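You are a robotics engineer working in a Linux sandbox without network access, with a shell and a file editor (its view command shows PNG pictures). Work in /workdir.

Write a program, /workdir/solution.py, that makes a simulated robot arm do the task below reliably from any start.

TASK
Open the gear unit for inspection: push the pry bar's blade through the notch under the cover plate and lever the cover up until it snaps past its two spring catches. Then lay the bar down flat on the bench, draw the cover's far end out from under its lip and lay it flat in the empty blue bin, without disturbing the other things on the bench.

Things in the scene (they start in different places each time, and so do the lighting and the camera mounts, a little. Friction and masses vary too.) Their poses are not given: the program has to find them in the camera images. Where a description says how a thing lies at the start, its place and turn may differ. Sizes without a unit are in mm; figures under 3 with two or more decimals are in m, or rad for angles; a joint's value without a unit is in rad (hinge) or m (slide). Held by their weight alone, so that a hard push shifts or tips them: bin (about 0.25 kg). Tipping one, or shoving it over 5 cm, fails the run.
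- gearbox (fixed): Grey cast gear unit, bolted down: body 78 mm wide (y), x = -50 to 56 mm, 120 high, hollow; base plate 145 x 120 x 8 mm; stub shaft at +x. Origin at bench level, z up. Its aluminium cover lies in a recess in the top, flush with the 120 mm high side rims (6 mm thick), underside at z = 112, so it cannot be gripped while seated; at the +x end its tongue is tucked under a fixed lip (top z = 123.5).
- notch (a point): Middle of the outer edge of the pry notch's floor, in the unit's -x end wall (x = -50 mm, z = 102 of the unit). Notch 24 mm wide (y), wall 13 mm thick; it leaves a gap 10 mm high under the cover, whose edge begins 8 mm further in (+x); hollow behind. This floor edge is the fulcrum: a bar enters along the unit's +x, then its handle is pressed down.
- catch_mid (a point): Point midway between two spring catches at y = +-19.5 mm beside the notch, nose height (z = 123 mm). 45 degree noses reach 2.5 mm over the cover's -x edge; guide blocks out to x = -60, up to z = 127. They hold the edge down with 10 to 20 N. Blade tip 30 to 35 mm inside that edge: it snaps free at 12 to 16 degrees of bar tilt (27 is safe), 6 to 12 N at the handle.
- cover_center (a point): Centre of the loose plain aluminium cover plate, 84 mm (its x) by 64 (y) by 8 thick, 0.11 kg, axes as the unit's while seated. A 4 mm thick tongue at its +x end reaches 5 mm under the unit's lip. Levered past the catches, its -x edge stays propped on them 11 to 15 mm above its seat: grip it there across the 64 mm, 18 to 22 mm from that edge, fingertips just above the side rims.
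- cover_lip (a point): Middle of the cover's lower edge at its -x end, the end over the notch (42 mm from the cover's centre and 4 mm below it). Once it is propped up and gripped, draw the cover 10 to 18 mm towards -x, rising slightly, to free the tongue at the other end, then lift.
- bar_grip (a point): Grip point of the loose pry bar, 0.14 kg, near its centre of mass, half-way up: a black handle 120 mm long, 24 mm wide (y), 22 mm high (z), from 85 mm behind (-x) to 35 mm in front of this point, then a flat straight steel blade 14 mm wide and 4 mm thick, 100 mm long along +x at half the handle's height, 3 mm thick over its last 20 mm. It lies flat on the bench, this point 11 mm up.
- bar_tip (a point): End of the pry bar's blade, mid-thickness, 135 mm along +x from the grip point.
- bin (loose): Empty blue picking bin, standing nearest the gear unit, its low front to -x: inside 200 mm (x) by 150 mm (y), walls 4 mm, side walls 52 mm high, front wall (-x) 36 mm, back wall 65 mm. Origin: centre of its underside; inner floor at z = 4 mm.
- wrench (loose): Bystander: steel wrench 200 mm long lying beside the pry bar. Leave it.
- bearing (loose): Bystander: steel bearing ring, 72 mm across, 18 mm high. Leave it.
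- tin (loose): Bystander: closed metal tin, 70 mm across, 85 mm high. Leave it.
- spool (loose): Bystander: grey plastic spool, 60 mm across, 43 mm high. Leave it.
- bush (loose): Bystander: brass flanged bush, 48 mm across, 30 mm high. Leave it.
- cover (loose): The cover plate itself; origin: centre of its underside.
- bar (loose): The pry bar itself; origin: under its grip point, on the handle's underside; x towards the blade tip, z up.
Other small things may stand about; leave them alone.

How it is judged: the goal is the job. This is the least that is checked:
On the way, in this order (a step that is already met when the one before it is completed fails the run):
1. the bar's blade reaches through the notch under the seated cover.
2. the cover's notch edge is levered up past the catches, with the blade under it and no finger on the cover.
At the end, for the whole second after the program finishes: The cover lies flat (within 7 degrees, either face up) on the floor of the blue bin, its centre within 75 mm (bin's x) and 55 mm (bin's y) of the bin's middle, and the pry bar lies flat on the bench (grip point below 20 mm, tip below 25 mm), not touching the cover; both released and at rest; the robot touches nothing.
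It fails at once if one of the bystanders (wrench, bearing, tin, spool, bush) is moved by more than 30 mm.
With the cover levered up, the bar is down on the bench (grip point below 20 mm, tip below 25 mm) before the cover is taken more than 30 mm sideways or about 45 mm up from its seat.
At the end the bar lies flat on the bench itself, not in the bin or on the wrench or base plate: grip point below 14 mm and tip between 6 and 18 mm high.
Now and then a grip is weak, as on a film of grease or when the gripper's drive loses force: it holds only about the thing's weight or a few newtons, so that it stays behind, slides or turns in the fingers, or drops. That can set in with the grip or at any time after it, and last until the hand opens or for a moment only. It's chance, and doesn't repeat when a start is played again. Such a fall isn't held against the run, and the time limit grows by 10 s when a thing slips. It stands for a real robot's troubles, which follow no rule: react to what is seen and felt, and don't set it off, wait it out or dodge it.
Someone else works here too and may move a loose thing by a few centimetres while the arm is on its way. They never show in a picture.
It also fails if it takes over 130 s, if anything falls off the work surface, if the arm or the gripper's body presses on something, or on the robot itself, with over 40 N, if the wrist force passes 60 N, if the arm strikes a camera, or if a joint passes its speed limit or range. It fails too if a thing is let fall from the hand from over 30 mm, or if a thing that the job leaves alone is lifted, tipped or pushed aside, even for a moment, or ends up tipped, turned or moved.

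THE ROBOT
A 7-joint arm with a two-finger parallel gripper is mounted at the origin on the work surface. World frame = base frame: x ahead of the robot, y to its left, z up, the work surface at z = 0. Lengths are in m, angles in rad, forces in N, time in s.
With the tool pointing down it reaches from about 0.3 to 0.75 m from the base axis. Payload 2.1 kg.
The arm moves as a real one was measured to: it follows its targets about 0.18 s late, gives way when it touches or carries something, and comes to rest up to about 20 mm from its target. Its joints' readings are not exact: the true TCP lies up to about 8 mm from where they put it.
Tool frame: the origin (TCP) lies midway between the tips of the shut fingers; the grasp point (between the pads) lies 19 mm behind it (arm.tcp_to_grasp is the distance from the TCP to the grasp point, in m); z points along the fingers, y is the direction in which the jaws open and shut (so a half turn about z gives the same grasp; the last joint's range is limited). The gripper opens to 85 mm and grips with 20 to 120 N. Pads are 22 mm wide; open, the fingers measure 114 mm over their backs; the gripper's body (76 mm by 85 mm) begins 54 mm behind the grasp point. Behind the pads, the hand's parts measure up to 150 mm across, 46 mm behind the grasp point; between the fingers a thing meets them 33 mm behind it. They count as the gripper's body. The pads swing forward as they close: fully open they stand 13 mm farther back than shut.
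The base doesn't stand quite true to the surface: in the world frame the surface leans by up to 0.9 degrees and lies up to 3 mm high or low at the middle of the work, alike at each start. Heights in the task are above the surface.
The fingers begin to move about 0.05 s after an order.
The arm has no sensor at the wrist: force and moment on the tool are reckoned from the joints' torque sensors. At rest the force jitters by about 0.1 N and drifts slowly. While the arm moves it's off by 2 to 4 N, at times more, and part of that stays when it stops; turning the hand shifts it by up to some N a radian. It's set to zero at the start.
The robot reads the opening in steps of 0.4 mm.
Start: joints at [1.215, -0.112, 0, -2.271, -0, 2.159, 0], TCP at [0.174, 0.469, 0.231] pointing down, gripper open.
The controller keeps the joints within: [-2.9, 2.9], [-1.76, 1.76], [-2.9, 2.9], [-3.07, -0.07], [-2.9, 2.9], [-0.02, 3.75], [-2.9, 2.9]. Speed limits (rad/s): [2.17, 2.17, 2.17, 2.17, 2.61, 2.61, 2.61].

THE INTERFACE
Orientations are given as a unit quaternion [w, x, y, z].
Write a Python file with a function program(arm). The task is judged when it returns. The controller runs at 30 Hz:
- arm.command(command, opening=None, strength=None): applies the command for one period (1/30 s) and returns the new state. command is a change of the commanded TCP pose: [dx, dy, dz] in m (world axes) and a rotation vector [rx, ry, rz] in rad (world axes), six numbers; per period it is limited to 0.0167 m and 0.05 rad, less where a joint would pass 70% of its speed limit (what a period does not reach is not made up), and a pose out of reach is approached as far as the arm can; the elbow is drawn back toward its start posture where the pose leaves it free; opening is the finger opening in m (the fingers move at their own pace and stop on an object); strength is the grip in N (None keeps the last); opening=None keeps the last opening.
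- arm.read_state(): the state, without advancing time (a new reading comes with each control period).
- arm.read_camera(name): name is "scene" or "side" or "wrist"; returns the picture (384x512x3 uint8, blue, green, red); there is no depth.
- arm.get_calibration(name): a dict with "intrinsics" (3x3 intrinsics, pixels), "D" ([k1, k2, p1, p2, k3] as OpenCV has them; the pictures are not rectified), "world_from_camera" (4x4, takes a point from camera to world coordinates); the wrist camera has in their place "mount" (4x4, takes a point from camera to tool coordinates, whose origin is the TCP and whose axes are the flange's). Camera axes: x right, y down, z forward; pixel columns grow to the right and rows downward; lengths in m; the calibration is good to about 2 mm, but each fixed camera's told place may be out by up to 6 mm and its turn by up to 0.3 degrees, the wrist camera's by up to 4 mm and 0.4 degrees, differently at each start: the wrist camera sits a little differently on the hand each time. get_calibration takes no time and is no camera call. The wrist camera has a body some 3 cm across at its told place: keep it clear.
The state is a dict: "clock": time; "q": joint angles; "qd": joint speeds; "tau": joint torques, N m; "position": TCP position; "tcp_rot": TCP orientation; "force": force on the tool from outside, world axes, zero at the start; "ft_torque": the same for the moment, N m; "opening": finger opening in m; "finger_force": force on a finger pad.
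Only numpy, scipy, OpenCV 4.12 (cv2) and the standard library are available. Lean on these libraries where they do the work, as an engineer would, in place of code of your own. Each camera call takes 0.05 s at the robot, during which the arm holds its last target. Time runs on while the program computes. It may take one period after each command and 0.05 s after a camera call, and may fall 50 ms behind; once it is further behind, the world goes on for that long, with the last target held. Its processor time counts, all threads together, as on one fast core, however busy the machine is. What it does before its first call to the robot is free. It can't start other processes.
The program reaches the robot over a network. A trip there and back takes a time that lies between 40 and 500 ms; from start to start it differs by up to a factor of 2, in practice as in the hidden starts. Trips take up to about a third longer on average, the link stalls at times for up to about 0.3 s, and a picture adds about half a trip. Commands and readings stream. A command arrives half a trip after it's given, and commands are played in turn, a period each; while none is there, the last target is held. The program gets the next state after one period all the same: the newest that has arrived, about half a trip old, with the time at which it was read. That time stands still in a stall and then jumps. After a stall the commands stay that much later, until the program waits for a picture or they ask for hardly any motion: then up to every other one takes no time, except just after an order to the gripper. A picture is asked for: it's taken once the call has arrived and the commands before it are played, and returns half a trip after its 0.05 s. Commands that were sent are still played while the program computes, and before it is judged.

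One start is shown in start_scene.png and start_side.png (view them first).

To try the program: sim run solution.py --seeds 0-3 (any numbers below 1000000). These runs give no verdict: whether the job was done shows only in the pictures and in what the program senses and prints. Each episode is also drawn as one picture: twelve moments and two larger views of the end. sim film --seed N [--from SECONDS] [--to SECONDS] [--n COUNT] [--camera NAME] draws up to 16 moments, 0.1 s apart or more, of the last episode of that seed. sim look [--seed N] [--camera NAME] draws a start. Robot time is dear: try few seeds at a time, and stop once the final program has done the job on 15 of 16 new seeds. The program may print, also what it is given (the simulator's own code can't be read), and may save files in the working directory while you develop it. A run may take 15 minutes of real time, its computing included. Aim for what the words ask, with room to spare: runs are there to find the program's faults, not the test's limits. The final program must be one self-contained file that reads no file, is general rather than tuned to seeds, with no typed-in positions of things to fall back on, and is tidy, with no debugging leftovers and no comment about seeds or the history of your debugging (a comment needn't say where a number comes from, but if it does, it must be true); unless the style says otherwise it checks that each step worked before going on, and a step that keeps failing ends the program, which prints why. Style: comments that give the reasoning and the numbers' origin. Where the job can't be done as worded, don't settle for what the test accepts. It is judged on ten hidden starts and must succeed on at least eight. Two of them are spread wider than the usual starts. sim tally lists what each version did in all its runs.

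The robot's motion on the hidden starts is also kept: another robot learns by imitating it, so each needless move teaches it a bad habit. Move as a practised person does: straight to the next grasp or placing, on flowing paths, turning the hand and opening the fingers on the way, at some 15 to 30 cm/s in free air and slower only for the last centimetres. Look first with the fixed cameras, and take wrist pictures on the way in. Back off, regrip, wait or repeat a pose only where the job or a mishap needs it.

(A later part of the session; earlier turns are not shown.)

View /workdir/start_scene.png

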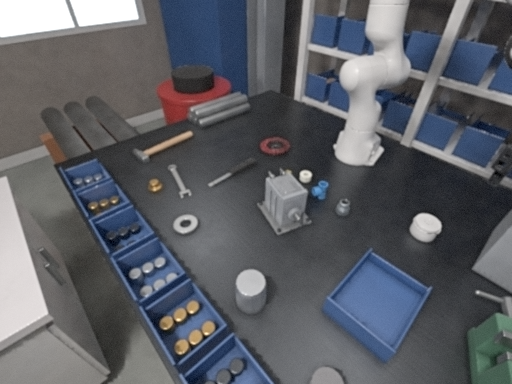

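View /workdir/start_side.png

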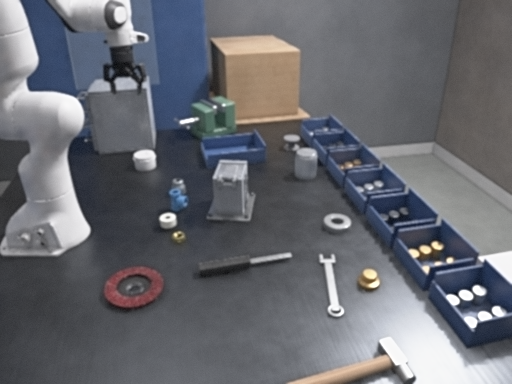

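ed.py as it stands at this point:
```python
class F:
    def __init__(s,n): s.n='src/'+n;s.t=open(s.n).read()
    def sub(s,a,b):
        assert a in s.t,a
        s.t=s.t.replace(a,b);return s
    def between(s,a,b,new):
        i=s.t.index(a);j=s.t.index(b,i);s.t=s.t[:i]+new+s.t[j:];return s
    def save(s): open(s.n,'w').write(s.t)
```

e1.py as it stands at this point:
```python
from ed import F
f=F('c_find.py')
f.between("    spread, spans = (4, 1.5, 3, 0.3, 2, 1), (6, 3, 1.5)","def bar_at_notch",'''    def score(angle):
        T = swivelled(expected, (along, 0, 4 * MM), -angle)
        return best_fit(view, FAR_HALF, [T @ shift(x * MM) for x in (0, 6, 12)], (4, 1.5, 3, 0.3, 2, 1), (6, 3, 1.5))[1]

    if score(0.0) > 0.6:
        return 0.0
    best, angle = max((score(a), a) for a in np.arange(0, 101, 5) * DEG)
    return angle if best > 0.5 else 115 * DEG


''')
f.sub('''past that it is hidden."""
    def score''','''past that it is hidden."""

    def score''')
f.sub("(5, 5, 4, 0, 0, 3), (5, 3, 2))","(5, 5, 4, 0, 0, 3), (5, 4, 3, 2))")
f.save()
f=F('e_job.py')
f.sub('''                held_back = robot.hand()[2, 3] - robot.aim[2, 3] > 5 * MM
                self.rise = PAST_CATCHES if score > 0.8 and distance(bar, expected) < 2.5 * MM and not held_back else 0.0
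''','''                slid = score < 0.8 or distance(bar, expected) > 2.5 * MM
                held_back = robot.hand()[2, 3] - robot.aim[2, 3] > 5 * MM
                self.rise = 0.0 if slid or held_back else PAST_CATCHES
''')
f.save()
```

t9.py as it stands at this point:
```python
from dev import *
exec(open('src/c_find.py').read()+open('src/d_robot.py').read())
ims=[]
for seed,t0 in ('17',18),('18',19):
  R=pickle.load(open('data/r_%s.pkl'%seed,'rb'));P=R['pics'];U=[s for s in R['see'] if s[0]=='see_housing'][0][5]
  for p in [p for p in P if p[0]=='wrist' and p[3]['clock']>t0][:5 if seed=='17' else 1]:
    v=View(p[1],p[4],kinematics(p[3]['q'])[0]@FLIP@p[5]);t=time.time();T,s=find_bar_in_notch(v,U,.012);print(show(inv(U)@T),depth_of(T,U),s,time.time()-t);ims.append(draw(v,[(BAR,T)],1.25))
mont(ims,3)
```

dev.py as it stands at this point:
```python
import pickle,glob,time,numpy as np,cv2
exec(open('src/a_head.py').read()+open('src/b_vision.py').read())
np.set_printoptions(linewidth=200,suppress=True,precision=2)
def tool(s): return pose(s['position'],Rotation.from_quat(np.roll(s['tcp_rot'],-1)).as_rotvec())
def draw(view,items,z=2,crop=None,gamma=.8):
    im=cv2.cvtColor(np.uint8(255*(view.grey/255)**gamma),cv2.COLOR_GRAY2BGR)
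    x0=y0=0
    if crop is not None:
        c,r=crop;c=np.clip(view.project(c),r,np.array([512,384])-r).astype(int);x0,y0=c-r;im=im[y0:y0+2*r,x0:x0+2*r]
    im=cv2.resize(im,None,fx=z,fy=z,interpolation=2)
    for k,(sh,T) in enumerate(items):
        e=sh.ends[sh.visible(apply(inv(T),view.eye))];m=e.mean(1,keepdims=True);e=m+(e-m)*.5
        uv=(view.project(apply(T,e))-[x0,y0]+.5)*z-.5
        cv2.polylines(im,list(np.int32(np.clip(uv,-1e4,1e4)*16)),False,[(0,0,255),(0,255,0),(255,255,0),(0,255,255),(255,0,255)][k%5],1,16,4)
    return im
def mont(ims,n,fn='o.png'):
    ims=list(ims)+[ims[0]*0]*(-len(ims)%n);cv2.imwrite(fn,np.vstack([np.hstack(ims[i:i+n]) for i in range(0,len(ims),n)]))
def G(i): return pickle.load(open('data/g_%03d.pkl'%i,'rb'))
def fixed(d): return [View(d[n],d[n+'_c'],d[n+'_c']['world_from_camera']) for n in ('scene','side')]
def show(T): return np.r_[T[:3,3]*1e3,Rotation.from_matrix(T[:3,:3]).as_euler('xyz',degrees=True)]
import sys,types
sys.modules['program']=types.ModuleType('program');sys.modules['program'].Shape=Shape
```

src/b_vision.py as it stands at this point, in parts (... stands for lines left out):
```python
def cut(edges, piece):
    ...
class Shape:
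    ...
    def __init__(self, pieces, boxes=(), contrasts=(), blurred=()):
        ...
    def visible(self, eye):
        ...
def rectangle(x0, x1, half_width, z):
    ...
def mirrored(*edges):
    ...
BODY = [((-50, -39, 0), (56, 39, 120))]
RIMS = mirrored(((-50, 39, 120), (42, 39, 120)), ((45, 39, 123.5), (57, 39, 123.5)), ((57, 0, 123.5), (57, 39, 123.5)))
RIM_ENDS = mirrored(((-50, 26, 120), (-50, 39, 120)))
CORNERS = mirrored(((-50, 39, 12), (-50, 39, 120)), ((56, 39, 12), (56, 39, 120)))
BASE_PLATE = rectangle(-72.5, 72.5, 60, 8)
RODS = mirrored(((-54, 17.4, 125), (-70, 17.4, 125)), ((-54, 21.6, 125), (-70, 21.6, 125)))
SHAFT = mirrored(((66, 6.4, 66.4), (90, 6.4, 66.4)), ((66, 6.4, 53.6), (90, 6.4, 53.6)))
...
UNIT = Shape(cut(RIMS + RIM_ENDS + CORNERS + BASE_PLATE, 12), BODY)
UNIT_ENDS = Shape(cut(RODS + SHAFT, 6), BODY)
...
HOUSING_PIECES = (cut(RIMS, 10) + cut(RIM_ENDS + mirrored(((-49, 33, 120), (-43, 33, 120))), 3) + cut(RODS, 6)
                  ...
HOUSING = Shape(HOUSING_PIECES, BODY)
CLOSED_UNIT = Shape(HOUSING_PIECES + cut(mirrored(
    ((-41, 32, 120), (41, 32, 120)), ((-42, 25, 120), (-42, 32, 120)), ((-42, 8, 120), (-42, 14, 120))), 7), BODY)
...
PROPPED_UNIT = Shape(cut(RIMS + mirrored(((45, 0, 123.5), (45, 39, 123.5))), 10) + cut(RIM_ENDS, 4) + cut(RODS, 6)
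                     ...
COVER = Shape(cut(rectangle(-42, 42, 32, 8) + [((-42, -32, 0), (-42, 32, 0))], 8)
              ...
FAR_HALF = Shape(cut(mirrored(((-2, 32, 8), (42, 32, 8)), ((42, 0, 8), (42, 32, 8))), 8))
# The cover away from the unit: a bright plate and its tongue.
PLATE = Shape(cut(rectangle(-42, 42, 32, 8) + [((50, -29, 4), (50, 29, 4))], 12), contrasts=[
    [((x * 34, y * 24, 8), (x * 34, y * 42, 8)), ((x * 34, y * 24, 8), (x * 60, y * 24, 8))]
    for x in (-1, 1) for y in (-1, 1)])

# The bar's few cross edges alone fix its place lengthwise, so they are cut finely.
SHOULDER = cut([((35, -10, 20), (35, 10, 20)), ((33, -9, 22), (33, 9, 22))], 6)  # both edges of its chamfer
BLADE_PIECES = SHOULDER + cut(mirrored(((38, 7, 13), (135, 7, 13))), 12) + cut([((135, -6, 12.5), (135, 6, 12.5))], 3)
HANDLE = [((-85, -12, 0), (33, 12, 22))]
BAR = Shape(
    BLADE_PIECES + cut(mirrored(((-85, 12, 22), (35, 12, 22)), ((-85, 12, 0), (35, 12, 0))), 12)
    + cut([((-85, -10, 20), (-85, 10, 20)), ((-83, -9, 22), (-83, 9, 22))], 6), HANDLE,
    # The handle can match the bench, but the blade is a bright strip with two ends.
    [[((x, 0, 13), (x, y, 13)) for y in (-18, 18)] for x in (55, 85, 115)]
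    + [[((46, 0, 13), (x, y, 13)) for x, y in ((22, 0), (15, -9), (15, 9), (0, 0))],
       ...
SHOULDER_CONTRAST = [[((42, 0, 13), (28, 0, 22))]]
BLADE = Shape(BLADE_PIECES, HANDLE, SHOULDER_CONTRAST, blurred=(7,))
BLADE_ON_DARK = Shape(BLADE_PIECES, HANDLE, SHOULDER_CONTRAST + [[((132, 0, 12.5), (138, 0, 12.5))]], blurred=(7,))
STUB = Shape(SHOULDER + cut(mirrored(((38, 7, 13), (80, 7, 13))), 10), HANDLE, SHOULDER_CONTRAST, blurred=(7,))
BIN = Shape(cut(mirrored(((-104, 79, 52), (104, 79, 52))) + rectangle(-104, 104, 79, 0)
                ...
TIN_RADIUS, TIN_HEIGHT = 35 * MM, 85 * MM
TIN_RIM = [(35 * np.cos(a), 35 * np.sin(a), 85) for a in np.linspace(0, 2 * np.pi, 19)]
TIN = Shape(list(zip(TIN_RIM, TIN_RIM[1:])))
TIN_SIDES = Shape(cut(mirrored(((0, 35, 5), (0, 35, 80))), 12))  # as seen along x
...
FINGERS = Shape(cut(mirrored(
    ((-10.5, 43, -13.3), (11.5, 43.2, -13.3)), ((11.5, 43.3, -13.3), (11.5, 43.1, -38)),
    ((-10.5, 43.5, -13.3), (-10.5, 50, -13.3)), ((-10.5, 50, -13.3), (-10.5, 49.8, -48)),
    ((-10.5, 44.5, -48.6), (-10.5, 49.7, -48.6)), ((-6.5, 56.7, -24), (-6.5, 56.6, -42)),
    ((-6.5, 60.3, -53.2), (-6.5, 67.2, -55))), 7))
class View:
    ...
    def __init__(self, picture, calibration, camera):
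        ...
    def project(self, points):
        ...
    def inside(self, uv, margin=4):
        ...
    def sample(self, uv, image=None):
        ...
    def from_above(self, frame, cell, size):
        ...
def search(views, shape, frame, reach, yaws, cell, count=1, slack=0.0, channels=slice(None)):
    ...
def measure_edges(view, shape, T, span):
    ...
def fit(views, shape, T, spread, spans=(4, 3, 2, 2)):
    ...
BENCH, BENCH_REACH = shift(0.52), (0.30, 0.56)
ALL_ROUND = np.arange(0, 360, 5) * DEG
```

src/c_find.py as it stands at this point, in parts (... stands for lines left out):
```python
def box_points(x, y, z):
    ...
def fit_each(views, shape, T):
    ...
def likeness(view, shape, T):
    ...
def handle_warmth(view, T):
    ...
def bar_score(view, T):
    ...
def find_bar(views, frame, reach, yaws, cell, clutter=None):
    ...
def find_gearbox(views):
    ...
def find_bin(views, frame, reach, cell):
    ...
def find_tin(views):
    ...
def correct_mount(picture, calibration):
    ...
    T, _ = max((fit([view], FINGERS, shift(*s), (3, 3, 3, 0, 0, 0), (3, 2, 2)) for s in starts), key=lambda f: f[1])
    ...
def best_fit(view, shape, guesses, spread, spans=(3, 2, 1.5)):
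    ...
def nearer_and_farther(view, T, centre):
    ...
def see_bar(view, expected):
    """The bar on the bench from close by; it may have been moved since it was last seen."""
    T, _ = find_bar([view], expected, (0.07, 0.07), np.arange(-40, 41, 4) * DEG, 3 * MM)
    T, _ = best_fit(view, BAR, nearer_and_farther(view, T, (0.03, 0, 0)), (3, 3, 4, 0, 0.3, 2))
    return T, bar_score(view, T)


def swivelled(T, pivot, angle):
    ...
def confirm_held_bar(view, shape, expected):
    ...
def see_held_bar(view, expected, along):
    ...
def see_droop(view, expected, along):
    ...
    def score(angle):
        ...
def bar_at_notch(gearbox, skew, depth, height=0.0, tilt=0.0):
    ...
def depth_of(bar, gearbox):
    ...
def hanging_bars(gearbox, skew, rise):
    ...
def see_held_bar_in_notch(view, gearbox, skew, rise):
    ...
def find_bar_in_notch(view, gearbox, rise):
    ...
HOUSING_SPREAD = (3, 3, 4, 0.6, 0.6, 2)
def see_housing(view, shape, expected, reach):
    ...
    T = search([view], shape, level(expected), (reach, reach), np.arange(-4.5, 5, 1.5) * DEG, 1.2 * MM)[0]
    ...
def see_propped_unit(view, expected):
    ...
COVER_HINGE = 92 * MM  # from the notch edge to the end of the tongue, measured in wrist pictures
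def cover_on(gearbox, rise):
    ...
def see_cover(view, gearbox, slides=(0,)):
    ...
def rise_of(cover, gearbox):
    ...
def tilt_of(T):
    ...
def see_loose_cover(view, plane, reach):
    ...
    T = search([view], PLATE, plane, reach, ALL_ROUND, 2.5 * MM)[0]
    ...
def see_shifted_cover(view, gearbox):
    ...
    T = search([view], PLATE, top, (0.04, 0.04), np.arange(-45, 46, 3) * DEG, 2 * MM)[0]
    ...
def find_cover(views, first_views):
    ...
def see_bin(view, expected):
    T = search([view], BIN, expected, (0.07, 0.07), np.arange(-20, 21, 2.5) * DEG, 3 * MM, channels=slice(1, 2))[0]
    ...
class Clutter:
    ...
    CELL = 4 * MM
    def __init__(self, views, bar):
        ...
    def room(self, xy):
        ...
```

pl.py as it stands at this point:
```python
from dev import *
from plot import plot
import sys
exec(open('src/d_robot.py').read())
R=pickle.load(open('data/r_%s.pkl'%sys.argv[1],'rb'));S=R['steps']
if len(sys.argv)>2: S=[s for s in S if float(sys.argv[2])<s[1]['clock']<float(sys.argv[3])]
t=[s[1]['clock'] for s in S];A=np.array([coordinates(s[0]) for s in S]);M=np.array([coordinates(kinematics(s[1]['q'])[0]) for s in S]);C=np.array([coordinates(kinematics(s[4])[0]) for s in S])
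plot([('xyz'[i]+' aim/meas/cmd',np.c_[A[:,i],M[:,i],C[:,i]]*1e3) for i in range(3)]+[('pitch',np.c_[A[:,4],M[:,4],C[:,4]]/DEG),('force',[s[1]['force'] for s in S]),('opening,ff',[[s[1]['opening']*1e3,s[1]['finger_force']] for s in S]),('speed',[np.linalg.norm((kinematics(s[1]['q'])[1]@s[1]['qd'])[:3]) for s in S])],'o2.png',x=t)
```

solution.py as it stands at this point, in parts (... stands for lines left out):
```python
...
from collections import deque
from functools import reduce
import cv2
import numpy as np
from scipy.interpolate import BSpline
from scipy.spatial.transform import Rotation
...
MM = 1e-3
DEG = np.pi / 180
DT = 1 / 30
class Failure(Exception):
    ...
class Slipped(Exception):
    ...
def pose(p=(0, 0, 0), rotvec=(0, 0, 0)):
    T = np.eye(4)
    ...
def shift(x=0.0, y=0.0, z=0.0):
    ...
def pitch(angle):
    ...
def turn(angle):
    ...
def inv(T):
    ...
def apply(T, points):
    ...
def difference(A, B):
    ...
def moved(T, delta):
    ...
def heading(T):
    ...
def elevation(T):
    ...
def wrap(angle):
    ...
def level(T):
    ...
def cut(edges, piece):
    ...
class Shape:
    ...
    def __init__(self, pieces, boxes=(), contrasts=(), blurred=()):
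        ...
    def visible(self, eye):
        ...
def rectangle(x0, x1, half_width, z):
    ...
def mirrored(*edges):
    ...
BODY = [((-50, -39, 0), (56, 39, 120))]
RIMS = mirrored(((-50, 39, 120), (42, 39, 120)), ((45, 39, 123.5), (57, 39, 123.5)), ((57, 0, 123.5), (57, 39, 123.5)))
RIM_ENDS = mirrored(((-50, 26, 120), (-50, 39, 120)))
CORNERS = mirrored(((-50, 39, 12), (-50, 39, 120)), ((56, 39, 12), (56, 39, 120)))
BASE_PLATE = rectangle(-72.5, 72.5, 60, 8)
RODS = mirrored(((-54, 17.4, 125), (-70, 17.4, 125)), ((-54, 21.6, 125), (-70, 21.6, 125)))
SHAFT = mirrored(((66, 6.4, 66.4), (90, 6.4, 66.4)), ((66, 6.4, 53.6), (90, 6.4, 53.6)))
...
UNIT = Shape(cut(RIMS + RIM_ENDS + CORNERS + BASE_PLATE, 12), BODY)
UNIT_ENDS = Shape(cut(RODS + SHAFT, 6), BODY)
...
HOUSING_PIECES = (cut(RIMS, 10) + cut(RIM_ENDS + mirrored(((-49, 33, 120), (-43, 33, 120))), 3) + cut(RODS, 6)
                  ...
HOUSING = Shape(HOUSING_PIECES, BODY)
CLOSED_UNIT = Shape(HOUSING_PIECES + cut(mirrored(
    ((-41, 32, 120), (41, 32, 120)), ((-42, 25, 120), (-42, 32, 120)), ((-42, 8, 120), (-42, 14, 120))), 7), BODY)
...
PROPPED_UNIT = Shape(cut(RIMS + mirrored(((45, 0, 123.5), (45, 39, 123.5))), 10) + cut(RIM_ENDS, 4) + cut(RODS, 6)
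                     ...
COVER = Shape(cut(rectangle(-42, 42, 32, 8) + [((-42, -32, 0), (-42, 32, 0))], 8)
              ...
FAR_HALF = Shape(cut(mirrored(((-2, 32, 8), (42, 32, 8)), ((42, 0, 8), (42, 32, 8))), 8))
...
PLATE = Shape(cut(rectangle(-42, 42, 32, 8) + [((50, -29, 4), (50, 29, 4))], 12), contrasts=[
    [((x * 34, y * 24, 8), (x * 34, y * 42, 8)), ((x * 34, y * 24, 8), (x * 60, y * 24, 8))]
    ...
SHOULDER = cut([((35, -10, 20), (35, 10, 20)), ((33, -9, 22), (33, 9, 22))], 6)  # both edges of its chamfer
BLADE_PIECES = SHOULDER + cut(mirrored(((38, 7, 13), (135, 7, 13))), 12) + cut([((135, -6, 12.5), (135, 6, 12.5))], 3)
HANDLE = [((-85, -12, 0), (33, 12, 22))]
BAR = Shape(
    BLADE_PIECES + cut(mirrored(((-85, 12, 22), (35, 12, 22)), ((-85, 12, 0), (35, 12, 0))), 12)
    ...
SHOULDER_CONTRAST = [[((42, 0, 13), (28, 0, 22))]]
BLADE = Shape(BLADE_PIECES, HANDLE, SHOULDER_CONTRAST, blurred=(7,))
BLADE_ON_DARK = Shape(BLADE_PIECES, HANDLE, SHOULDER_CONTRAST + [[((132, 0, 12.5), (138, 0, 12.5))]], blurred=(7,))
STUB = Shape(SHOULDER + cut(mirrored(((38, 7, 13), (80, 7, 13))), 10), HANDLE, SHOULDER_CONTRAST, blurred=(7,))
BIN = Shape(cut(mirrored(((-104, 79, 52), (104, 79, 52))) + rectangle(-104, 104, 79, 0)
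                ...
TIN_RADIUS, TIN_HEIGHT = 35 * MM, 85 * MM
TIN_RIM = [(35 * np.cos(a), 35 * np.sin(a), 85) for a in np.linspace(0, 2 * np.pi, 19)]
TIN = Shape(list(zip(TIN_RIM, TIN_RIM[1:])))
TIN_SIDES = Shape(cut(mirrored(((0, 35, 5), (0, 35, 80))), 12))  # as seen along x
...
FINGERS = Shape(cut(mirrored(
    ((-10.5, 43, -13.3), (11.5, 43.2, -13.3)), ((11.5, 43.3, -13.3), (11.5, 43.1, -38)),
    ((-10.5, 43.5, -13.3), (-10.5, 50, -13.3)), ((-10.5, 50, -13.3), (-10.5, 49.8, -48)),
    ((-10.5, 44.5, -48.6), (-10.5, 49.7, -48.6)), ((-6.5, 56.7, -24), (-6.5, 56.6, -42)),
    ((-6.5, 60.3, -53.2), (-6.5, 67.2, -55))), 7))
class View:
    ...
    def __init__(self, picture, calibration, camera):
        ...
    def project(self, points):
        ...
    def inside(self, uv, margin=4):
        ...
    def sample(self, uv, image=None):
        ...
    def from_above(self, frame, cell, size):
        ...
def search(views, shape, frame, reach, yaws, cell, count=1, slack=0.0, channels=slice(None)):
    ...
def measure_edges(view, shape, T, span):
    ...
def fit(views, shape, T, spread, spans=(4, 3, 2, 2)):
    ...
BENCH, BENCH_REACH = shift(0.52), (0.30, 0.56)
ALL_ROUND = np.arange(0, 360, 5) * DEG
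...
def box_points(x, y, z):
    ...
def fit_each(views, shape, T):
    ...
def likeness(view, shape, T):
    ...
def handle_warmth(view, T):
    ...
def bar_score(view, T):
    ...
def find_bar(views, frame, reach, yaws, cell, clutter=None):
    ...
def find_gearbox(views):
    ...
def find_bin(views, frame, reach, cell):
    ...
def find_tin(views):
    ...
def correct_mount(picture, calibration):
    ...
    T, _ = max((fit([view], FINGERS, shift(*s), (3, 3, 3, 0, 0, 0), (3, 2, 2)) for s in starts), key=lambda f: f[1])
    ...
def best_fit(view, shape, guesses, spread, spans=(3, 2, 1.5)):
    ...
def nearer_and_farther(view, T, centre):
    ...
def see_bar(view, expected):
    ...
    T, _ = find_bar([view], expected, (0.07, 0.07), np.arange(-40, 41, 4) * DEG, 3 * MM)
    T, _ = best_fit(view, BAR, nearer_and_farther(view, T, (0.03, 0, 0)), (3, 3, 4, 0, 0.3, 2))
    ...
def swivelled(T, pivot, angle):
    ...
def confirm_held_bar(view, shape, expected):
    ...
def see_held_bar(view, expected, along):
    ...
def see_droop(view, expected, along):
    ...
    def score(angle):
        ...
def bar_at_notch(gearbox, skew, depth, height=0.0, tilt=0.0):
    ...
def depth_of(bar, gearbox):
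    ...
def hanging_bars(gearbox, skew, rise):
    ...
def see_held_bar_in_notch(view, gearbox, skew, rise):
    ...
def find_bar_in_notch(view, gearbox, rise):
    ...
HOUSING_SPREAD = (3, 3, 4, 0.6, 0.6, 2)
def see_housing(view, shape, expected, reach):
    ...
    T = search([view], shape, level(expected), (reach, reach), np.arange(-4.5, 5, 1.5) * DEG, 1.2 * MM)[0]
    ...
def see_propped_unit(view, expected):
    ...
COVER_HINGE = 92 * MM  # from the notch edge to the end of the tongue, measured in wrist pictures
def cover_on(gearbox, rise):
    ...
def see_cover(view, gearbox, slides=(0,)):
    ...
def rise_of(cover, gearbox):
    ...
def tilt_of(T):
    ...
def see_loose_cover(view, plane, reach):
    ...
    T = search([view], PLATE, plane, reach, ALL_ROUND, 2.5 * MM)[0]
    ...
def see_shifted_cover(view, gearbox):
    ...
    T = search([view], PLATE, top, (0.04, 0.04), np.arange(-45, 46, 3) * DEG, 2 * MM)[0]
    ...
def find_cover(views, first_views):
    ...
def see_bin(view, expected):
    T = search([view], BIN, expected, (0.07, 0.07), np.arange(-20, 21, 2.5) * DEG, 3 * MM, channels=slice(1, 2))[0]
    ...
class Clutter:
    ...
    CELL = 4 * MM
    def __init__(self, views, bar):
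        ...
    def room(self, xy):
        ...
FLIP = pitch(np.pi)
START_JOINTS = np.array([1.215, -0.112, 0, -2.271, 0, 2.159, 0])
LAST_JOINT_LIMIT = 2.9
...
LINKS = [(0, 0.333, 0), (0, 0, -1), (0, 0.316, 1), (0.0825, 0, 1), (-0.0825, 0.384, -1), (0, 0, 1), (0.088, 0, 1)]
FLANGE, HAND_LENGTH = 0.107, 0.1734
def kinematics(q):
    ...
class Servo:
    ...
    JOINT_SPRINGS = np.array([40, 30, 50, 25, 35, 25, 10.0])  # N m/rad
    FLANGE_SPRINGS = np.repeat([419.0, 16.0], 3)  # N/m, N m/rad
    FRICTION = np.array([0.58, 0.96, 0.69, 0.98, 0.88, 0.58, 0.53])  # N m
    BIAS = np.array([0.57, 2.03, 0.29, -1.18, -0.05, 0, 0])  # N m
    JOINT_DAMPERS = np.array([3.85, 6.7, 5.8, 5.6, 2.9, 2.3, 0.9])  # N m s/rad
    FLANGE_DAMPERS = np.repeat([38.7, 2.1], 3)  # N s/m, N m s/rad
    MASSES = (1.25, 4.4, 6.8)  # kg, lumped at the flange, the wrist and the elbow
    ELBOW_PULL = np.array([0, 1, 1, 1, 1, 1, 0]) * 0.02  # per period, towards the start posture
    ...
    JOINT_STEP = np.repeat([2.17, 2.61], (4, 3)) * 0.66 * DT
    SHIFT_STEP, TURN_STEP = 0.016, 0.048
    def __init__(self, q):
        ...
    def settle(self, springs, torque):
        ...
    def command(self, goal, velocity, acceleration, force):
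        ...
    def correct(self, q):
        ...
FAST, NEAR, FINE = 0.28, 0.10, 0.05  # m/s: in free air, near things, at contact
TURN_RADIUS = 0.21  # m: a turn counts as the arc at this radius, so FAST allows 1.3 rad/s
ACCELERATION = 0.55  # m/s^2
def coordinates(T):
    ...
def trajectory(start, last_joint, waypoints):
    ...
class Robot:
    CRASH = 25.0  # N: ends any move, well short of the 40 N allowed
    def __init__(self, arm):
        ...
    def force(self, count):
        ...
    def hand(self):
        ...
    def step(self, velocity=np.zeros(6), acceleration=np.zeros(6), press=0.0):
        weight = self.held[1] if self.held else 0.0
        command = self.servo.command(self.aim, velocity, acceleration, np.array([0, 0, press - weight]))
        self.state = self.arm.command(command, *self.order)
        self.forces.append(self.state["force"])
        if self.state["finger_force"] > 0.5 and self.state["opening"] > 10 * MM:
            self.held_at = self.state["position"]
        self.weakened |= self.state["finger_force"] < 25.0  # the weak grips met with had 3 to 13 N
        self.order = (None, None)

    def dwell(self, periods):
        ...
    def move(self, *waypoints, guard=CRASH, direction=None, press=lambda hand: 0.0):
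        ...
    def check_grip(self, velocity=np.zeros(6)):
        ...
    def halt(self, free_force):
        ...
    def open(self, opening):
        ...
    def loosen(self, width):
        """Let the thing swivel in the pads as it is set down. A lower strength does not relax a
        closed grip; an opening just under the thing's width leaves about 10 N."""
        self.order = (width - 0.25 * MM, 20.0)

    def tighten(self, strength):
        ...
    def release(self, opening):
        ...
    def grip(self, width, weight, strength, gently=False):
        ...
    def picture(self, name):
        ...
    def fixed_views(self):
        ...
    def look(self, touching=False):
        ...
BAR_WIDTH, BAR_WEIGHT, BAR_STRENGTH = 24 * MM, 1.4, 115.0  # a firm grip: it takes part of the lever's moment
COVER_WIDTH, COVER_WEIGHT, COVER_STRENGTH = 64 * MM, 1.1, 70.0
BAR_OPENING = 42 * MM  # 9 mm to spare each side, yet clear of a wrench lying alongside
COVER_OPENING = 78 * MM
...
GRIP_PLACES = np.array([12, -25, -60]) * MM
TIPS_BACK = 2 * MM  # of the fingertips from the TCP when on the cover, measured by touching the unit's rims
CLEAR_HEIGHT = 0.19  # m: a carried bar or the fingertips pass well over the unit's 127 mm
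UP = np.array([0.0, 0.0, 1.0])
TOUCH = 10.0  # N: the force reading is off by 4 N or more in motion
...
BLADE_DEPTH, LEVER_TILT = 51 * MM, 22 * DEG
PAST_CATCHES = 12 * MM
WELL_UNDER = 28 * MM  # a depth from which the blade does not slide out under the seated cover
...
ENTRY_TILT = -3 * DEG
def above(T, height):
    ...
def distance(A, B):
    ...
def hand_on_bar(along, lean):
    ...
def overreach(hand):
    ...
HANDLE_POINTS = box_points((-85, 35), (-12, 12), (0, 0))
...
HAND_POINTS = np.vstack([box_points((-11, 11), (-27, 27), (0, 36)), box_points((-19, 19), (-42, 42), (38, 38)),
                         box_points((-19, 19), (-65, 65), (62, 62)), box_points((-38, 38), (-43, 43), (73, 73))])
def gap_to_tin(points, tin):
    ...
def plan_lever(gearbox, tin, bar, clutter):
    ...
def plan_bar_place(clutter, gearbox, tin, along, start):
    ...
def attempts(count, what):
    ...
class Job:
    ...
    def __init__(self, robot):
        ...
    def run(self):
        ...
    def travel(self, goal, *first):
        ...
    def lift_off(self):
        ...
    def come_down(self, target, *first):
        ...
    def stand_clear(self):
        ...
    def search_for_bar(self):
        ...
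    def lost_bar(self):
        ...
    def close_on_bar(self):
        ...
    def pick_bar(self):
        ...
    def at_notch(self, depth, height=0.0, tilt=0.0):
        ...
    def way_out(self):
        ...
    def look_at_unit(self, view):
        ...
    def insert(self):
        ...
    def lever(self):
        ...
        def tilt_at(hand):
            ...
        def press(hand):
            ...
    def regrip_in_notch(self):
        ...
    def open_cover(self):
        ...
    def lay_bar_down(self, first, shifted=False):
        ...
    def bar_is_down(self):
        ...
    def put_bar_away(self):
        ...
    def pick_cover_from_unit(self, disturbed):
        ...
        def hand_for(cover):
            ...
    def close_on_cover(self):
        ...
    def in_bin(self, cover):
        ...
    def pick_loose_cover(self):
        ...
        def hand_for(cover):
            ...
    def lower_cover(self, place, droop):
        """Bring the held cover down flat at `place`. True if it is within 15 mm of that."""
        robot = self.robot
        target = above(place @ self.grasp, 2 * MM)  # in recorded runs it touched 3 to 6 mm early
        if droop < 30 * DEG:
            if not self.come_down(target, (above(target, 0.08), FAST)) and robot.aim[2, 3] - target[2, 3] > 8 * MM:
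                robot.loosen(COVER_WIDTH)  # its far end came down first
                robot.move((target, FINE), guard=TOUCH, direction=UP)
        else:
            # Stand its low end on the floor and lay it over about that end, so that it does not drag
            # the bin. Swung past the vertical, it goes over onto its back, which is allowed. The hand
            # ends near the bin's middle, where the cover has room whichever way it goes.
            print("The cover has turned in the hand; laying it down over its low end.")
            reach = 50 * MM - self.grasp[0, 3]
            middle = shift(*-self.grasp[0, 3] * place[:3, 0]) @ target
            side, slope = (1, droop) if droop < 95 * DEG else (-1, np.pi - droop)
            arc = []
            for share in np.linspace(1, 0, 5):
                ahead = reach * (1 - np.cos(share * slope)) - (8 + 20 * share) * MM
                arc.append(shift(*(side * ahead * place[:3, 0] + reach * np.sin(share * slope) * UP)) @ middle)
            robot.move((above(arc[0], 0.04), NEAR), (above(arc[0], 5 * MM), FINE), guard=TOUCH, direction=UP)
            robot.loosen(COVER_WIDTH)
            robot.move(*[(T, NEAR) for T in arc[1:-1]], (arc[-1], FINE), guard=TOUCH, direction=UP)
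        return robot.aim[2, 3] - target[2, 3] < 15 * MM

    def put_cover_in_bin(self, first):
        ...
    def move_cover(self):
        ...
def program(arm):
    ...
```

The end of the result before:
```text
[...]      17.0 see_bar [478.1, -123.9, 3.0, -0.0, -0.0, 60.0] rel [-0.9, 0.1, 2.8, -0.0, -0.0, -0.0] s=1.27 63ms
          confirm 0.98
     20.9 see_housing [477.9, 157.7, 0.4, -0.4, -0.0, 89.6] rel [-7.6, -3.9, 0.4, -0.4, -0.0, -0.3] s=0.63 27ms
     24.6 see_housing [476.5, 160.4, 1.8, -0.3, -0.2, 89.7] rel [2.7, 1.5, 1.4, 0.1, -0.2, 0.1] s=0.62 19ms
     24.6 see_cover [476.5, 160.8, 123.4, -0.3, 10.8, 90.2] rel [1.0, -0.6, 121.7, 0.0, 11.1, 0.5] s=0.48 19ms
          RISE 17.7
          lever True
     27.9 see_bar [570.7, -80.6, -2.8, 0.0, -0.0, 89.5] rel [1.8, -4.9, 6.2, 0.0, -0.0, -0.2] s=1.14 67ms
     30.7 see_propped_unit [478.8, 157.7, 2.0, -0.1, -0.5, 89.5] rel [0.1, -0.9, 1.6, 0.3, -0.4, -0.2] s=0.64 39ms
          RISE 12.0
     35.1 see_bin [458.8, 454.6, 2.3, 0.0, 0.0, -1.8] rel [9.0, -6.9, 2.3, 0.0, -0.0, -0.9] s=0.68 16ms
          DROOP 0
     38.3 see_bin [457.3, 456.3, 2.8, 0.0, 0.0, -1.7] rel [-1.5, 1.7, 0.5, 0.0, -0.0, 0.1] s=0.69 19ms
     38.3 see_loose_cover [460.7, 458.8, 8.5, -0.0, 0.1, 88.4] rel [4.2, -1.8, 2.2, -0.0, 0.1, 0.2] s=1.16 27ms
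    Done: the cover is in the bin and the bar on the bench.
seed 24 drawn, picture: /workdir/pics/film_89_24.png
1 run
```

```bash
cd /workdir; cat > t9.py <<'E'
from dev import *
exec(open('src/c_find.py').read())
ims=[]
for seed in [0,4,5,6,7,8,9,10,11,12,13,14,15,16,17,18,19,20,21,22,23,24,29]:
    R=pickle.load(open('data/r_%d.pkl'%seed,'rb'))
    s=[s for s in R['see'] if s[0]=='see_bar'][0]
    p=R['pics'][s[8]];v=View(p[1],p[4],s[4]);T=s[5]
    T0,_=find_bar([v],s[7][0],(.07,.07),np.arange(-40,41,4)*DEG,3*MM)
    F=[best_fit(v,BAR,[g],(3,3,4,0,.3,2)) for g in nearer_and_farther(v,T0,(.03,0,0))]
    print(seed,'%.1f'%(T[2,3]*1e3),'ends v',v.project(apply(T,[(.135,0,.012),(-.085,0,.02)]))[:,1].round(),' '.join('%5.1f:%.2f'%(f[2,3]*1e3,sc) for f,sc in F))
    if seed in(24,23,20): ims.append(draw(v,[(BAR,T)],3,(apply(T,[.025,0,.012]),190))[:,380:760])
mont(ims,3)
E
python3 t9.py
```

View /workdir/o.png

```text
0 -2.0 ends v [ 49. 313.]   6.7:1.04   3.4:1.11  -0.0:1.11  -1.0:1.12  -8.7:1.04
4 -2.1 ends v [ 46. 302.]   8.7:0.97   4.6:1.08   0.1:1.12  -0.3:1.11  -8.6:1.03
5 -0.3 ends v [ 59. 323.]   9.0:0.96   5.6:0.98   0.1:1.02  -0.3:1.03  -9.2:1.00
6 0.4 ends v [ 67. 337.]   6.7:1.07   4.5:1.08   0.4:1.12   0.0:1.11  -9.1:1.06
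7 -1.1 ends v [ 43. 306.]   9.2:1.06   2.5:1.13   1.1:1.12  -1.1:1.08  -8.9:1.02
8 0.3 ends v [ 45. 308.]   7.6:1.07   0.9:1.16   0.3:1.17  -1.1:1.16  -8.6:1.07
9 2.3 ends v [ 57. 327.]   8.9:0.91   2.3:0.94   0.3:0.93  -0.3:0.93  -8.9:0.93
10 1.1 ends v [ 50. 311.]   8.0:1.07   1.4:1.18   1.1:1.19  -1.4:1.15  -8.8:1.10
11 1.2 ends v [ 67. 332.]   5.5:1.11   4.3:1.12   1.2:1.16  -0.5:1.13  -8.8:1.05
12 0.6 ends v [ 41. 313.]   8.8:1.08   5.0:1.07   0.6:1.08  -0.1:1.07  -8.8:1.02
13 3.3 ends v [ 38. 310.]  10.2:0.94   3.3:0.99   2.2:0.98  -4.4:0.94  -7.6:0.98
14 2.6 ends v [ 59. 328.]   9.0:0.96   2.6:1.04   0.8:1.03   0.1:1.02  -8.7:0.94
15 3.4 ends v [ 46. 317.]   9.4:1.08   3.4:1.14   2.0:1.12  -4.5:1.02  -9.5:1.05
16 1.5 ends v [ 67. 333.]   8.8:0.81   3.2:0.94   1.5:0.95  -4.0:0.88  -8.6:0.87
17 3.3 ends v [ 43. 315.]   8.6:1.08   3.3:1.14   2.4:1.14  -4.4:1.03  -8.9:1.04
18 2.9 ends v [ 65. 334.]   9.1:1.01   2.9:1.09   1.3:1.08  -3.7:1.04  -8.9:1.03
19 -0.4 ends v [ 65. 331.]   7.5:1.05   1.5:1.10  -0.4:1.10  -0.7:1.10  -8.7:1.01
20 4.2 ends v [ 58. 331.]  10.5:0.94   4.2:0.99   0.2:0.97  -0.7:0.94  -8.8:0.88
21 0.4 ends v [ 55. 325.]   8.3:1.04   0.9:1.13   0.4:1.13  -0.2:1.12  -8.5:1.04
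22 0.1 ends v [ 69. 334.]   8.6:1.08   1.0:1.09   0.1:1.10  -0.9:1.02  -9.0:0.98
23 -4.0 ends v [ 86. 351.]   6.8:0.98   5.7:0.97  -0.5:1.02  -4.0:1.04  -7.2:1.02
24 -9.0 ends v [ 24. 279.]   8.7:0.99   2.3:1.03   1.9:1.03  -3.8:0.99  -9.0:1.05
29 -0.2 ends v [ 57. 325.]   8.2:1.04   3.7:1.07  -0.2:1.11  -1.0:1.11  -8.8:1.03
```

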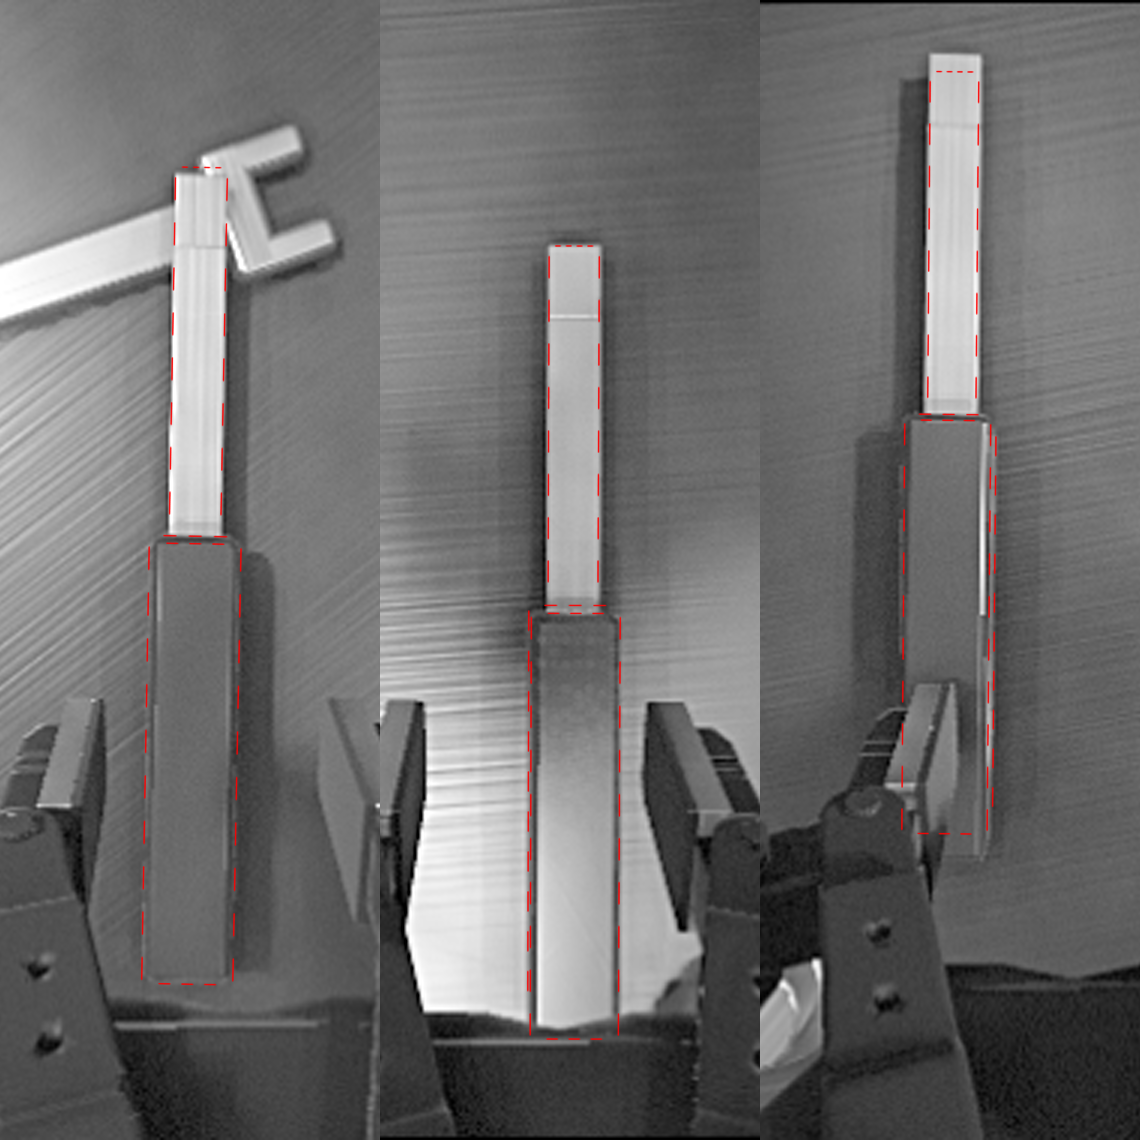

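```bash
cd /workdir; cat > e1.py <<'E'
from ed import F
f=F('b_vision.py')
f.sub("BLADE_PIECES = SHOULDER + cut(mirrored(((38, 7, 13), (135, 7, 13))), 12) + cut([((135, -6, 12.5), (135, 6, 12.5))], 3)\n",
"TIP = cut([((135, -6, 12.5), (135, 6, 12.5))], 3)\nBLADE_ENDS = Shape(SHOULDER + TIP)\nBLADE_PIECES = SHOULDER + TIP + cut(mirrored(((38, 7, 13), (135, 7, 13))), 12)\n")
f.save()
f=F('c_find.py')
f.sub('''    T, _ = best_fit(view, BAR, nearer_and_farther(view, T, (0.03, 0, 0)), (3, 3, 4, 0, 0.3, 2))
''','''    fits = [fit([view], BAR, guess, (3, 3, 4, 0, 0.3, 2), (4, 3, 2, 1.5))
            for guess in nearer_and_farther(view, T, (0.03, 0, 0))]

    def merit(candidate):
        # Only its length tells its distance; where that is unclear, the expected height decides.
        T, score = candidate
        ends = fit([view], BLADE_ENDS, T, [0] * 6, (1.5,))[1]
        return score + 0.5 * ends - ((T[2, 3] - expected[2, 3]) / (30 * MM)) ** 2

    T, _ = max(fits, key=merit)
''')
f.save()
E
python3 e1.py; cat > t9.py <<'E'
from dev import *
exec(open('src/c_find.py').read())
ims=[]
for seed in [0,4,5,6,7,8,9,10,11,12,13,14,15,16,17,18,19,20,21,22,23,24,29]:
    R=pickle.load(open('data/r_%d.pkl'%seed,'rb'));out=[]
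    for k,s in enumerate([s for s in R['see'] if s[0]=='see_bar']):
        p=R['pics'][s[8]];v=View(p[1],p[4],s[4]);E=s[7][0].copy()
        if k: E[2,3]=z0
        T,sc=see_bar(v,E);out.append('%5.1f->%5.1f (%.2f)'%(s[5][2,3]*1e3,T[2,3]*1e3,sc))
        if k==0:
            z0=T[2,3]
            for x in (135,35): ims.append(draw(v,[(BAR,T)],5,(apply(T,[x*MM,0,.012]),15)))
    print(seed,*out)
mont(ims,12)
E
python3 t9.py
```

View /workdir/o.png

```text
0  -2.0->  2.8 (1.33)  -0.9->  3.4 (1.29)
4  -2.1->  2.2 (1.27)  -2.6->  0.9 (1.25)
5  -0.3->  0.2 (1.17)  -0.1-> -0.4 (1.11)
6   0.4->  0.5 (1.25)   2.6->  2.6 (1.29)  -4.7-> -5.0 (1.20)
7  -1.1->  2.5 (1.29)   1.7->  1.7 (1.31)
8   0.3->  0.6 (1.32)  -0.7-> -0.5 (1.28)  -0.9->  0.9 (1.28)  -1.2-> -1.2 (1.35)
9   2.3->  2.3 (1.12)  -0.0-> -0.3 (1.18)
10   1.1->  1.3 (1.34)   1.4->  1.7 (1.33)   1.2->  1.3 (1.31)
11   1.2->  1.2 (1.30)   1.3->  1.3 (1.35)
12   0.6->  0.7 (1.25)   5.0->  1.1 (0.83)
13   3.3->  3.4 (1.14)   1.4->  1.8 (1.18)
14   2.6->  2.6 (1.17)  -6.5-> -1.9 (1.12)
15   3.4->  3.4 (1.28)   3.6->  3.6 (1.27)
16   1.5->  1.6 (1.08)   2.5->  2.5 (1.27)
17   3.3->  2.5 (1.30)   2.6->  2.6 (1.28)
18   2.9->  2.8 (1.22)
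19  -0.4-> -0.4 (1.24)  -1.0-> -1.0 (1.35)
20   4.2->  0.2 (1.08)   3.5->  0.3 (1.04)
21   0.4->  0.4 (1.29)   1.0->  1.0 (1.26)
22   0.1->  0.1 (1.28)   1.7->  1.7 (1.28)
23  -4.0-> -2.3 (1.23)  -3.8-> -5.6 (1.30)
24  -9.0->  2.0 (1.28)   0.2->  2.8 (1.24)   3.0->  3.2 (1.27)  -2.8-> -1.3 (1.15)
29  -0.2-> -0.2 (1.25)   0.1->  0.1 (1.29)
```

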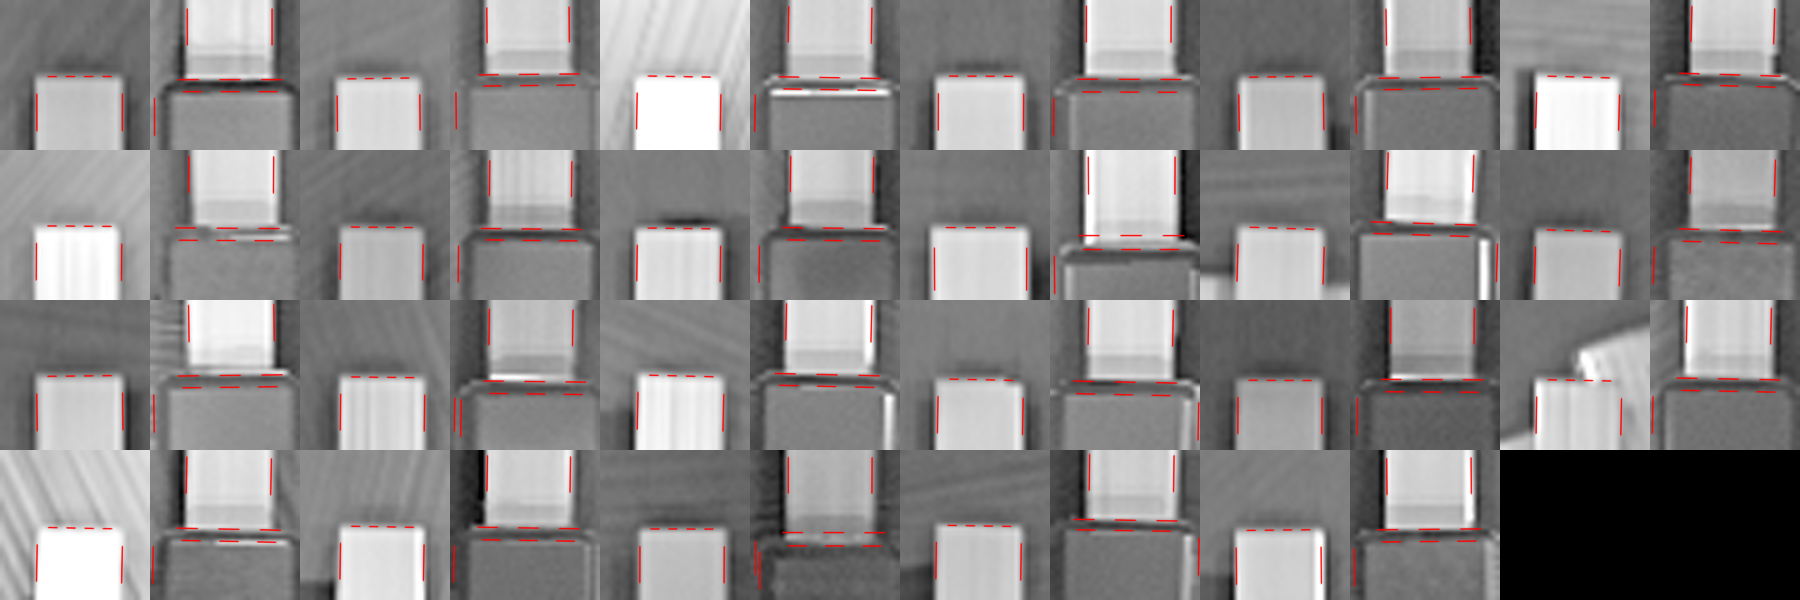

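```bash
cd /workdir; cat > e1.py <<'E'
from ed import F
f=F('d_robot.py')
f.sub("# the weak grips met with had 3 to 13 N","# weak grips were measured at 3 to 13 N")
f.sub("an opening just under the thing's width leaves about 10 N.","an opening just under the thing's width leaves 5 to 10 N.")
f.save()
f=F('e_job.py')
f.sub("# in recorded runs it touched 3 to 6 mm early","# measured: the floor is met 3 to 6 mm above where it is seen")
f.save()
E
python3 e1.py; cat src/[a-e]_*.py > solution.py; awk 'length>120{print FILENAME": "FNR": "length}' solution.py; python3 - <<'E'
import re,ast
s=open('/workdir/solution.py').read();t=ast.parse(s)
names={n.name for n in ast.walk(t) if isinstance(n,(ast.FunctionDef,ast.ClassDef))}|{n.id for n in ast.walk(t) if isinstance(n,ast.Name)}|{n.attr for n in ast.walk(t) if isinstance(n,ast.Attribute) and isinstance(n.ctx,ast.Store)}
print([n for n in names if len(re.findall(r'\b'+n+r'\b',s))<2])
E
grep -n -i "seed\|debug\|open(" solution.py; sim run solution.py --seeds 1000-1003
```

```text
['bool', 'reversed']
911:    def open(self, opening):
927:        self.open(opening)
1149:        robot.open(0.085)
1194:            robot.open(BAR_OPENING)
1511:                robot.open(COVER_OPENING)
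seed 1000: ran (31.87 s, 1.12 s of it while the program computed)
  peaks (forces smoothed over 0.04 s; joint_speed as a share of its limit): {'wrist_N': 10.79, 'joint_speed': 0.47}; upsets: ['bar was moved 30 mm at 5.1 s']
  printed:
    Done: the cover is in the bin and the bar on the bench.
seed 1001: ran (32.22 s, 1.12 s of it while the program computed)
  peaks (forces smoothed over 0.04 s; joint_speed as a share of its limit): {'wrist_N': 10.54, 'joint_speed': 0.52}; upsets: ['bar was moved 31 mm at 6.0 s']
  printed:
    Done: the cover is in the bin and the bar on the bench.
seed 1002: ran (35.13 s, 1.13 s of it while the program computed)
  peaks (forces smoothed over 0.04 s; joint_speed as a share of its limit): {'wrist_N': 9.66, 'joint_speed': 0.65}
  printed:
    The bar slipped out of the hand.
    Done: the cover is in the bin and the bar on the bench.
seed 1003: ran (32.97 s, 1.23 s of it while the program computed)
  peaks (forces smoothed over 0.04 s; joint_speed as a share of its limit): {'wrist_N': 10.14, 'joint_speed': 0.4}; upsets: ['bar was moved 34 mm at 5.1 s']
  printed:
    Done: the cover is in the bin and the bar on the bench.
seed 1000 drawn, picture: /workdir/pics/film_93_1000.png
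seed 1001 drawn, picture: /workdir/pics/film_93_1001.png
seed 1002 drawn, picture: /workdir/pics/film_93_1002.png
seed 1003 drawn, picture: /workdir/pics/film_93_1003.png
4 run
```

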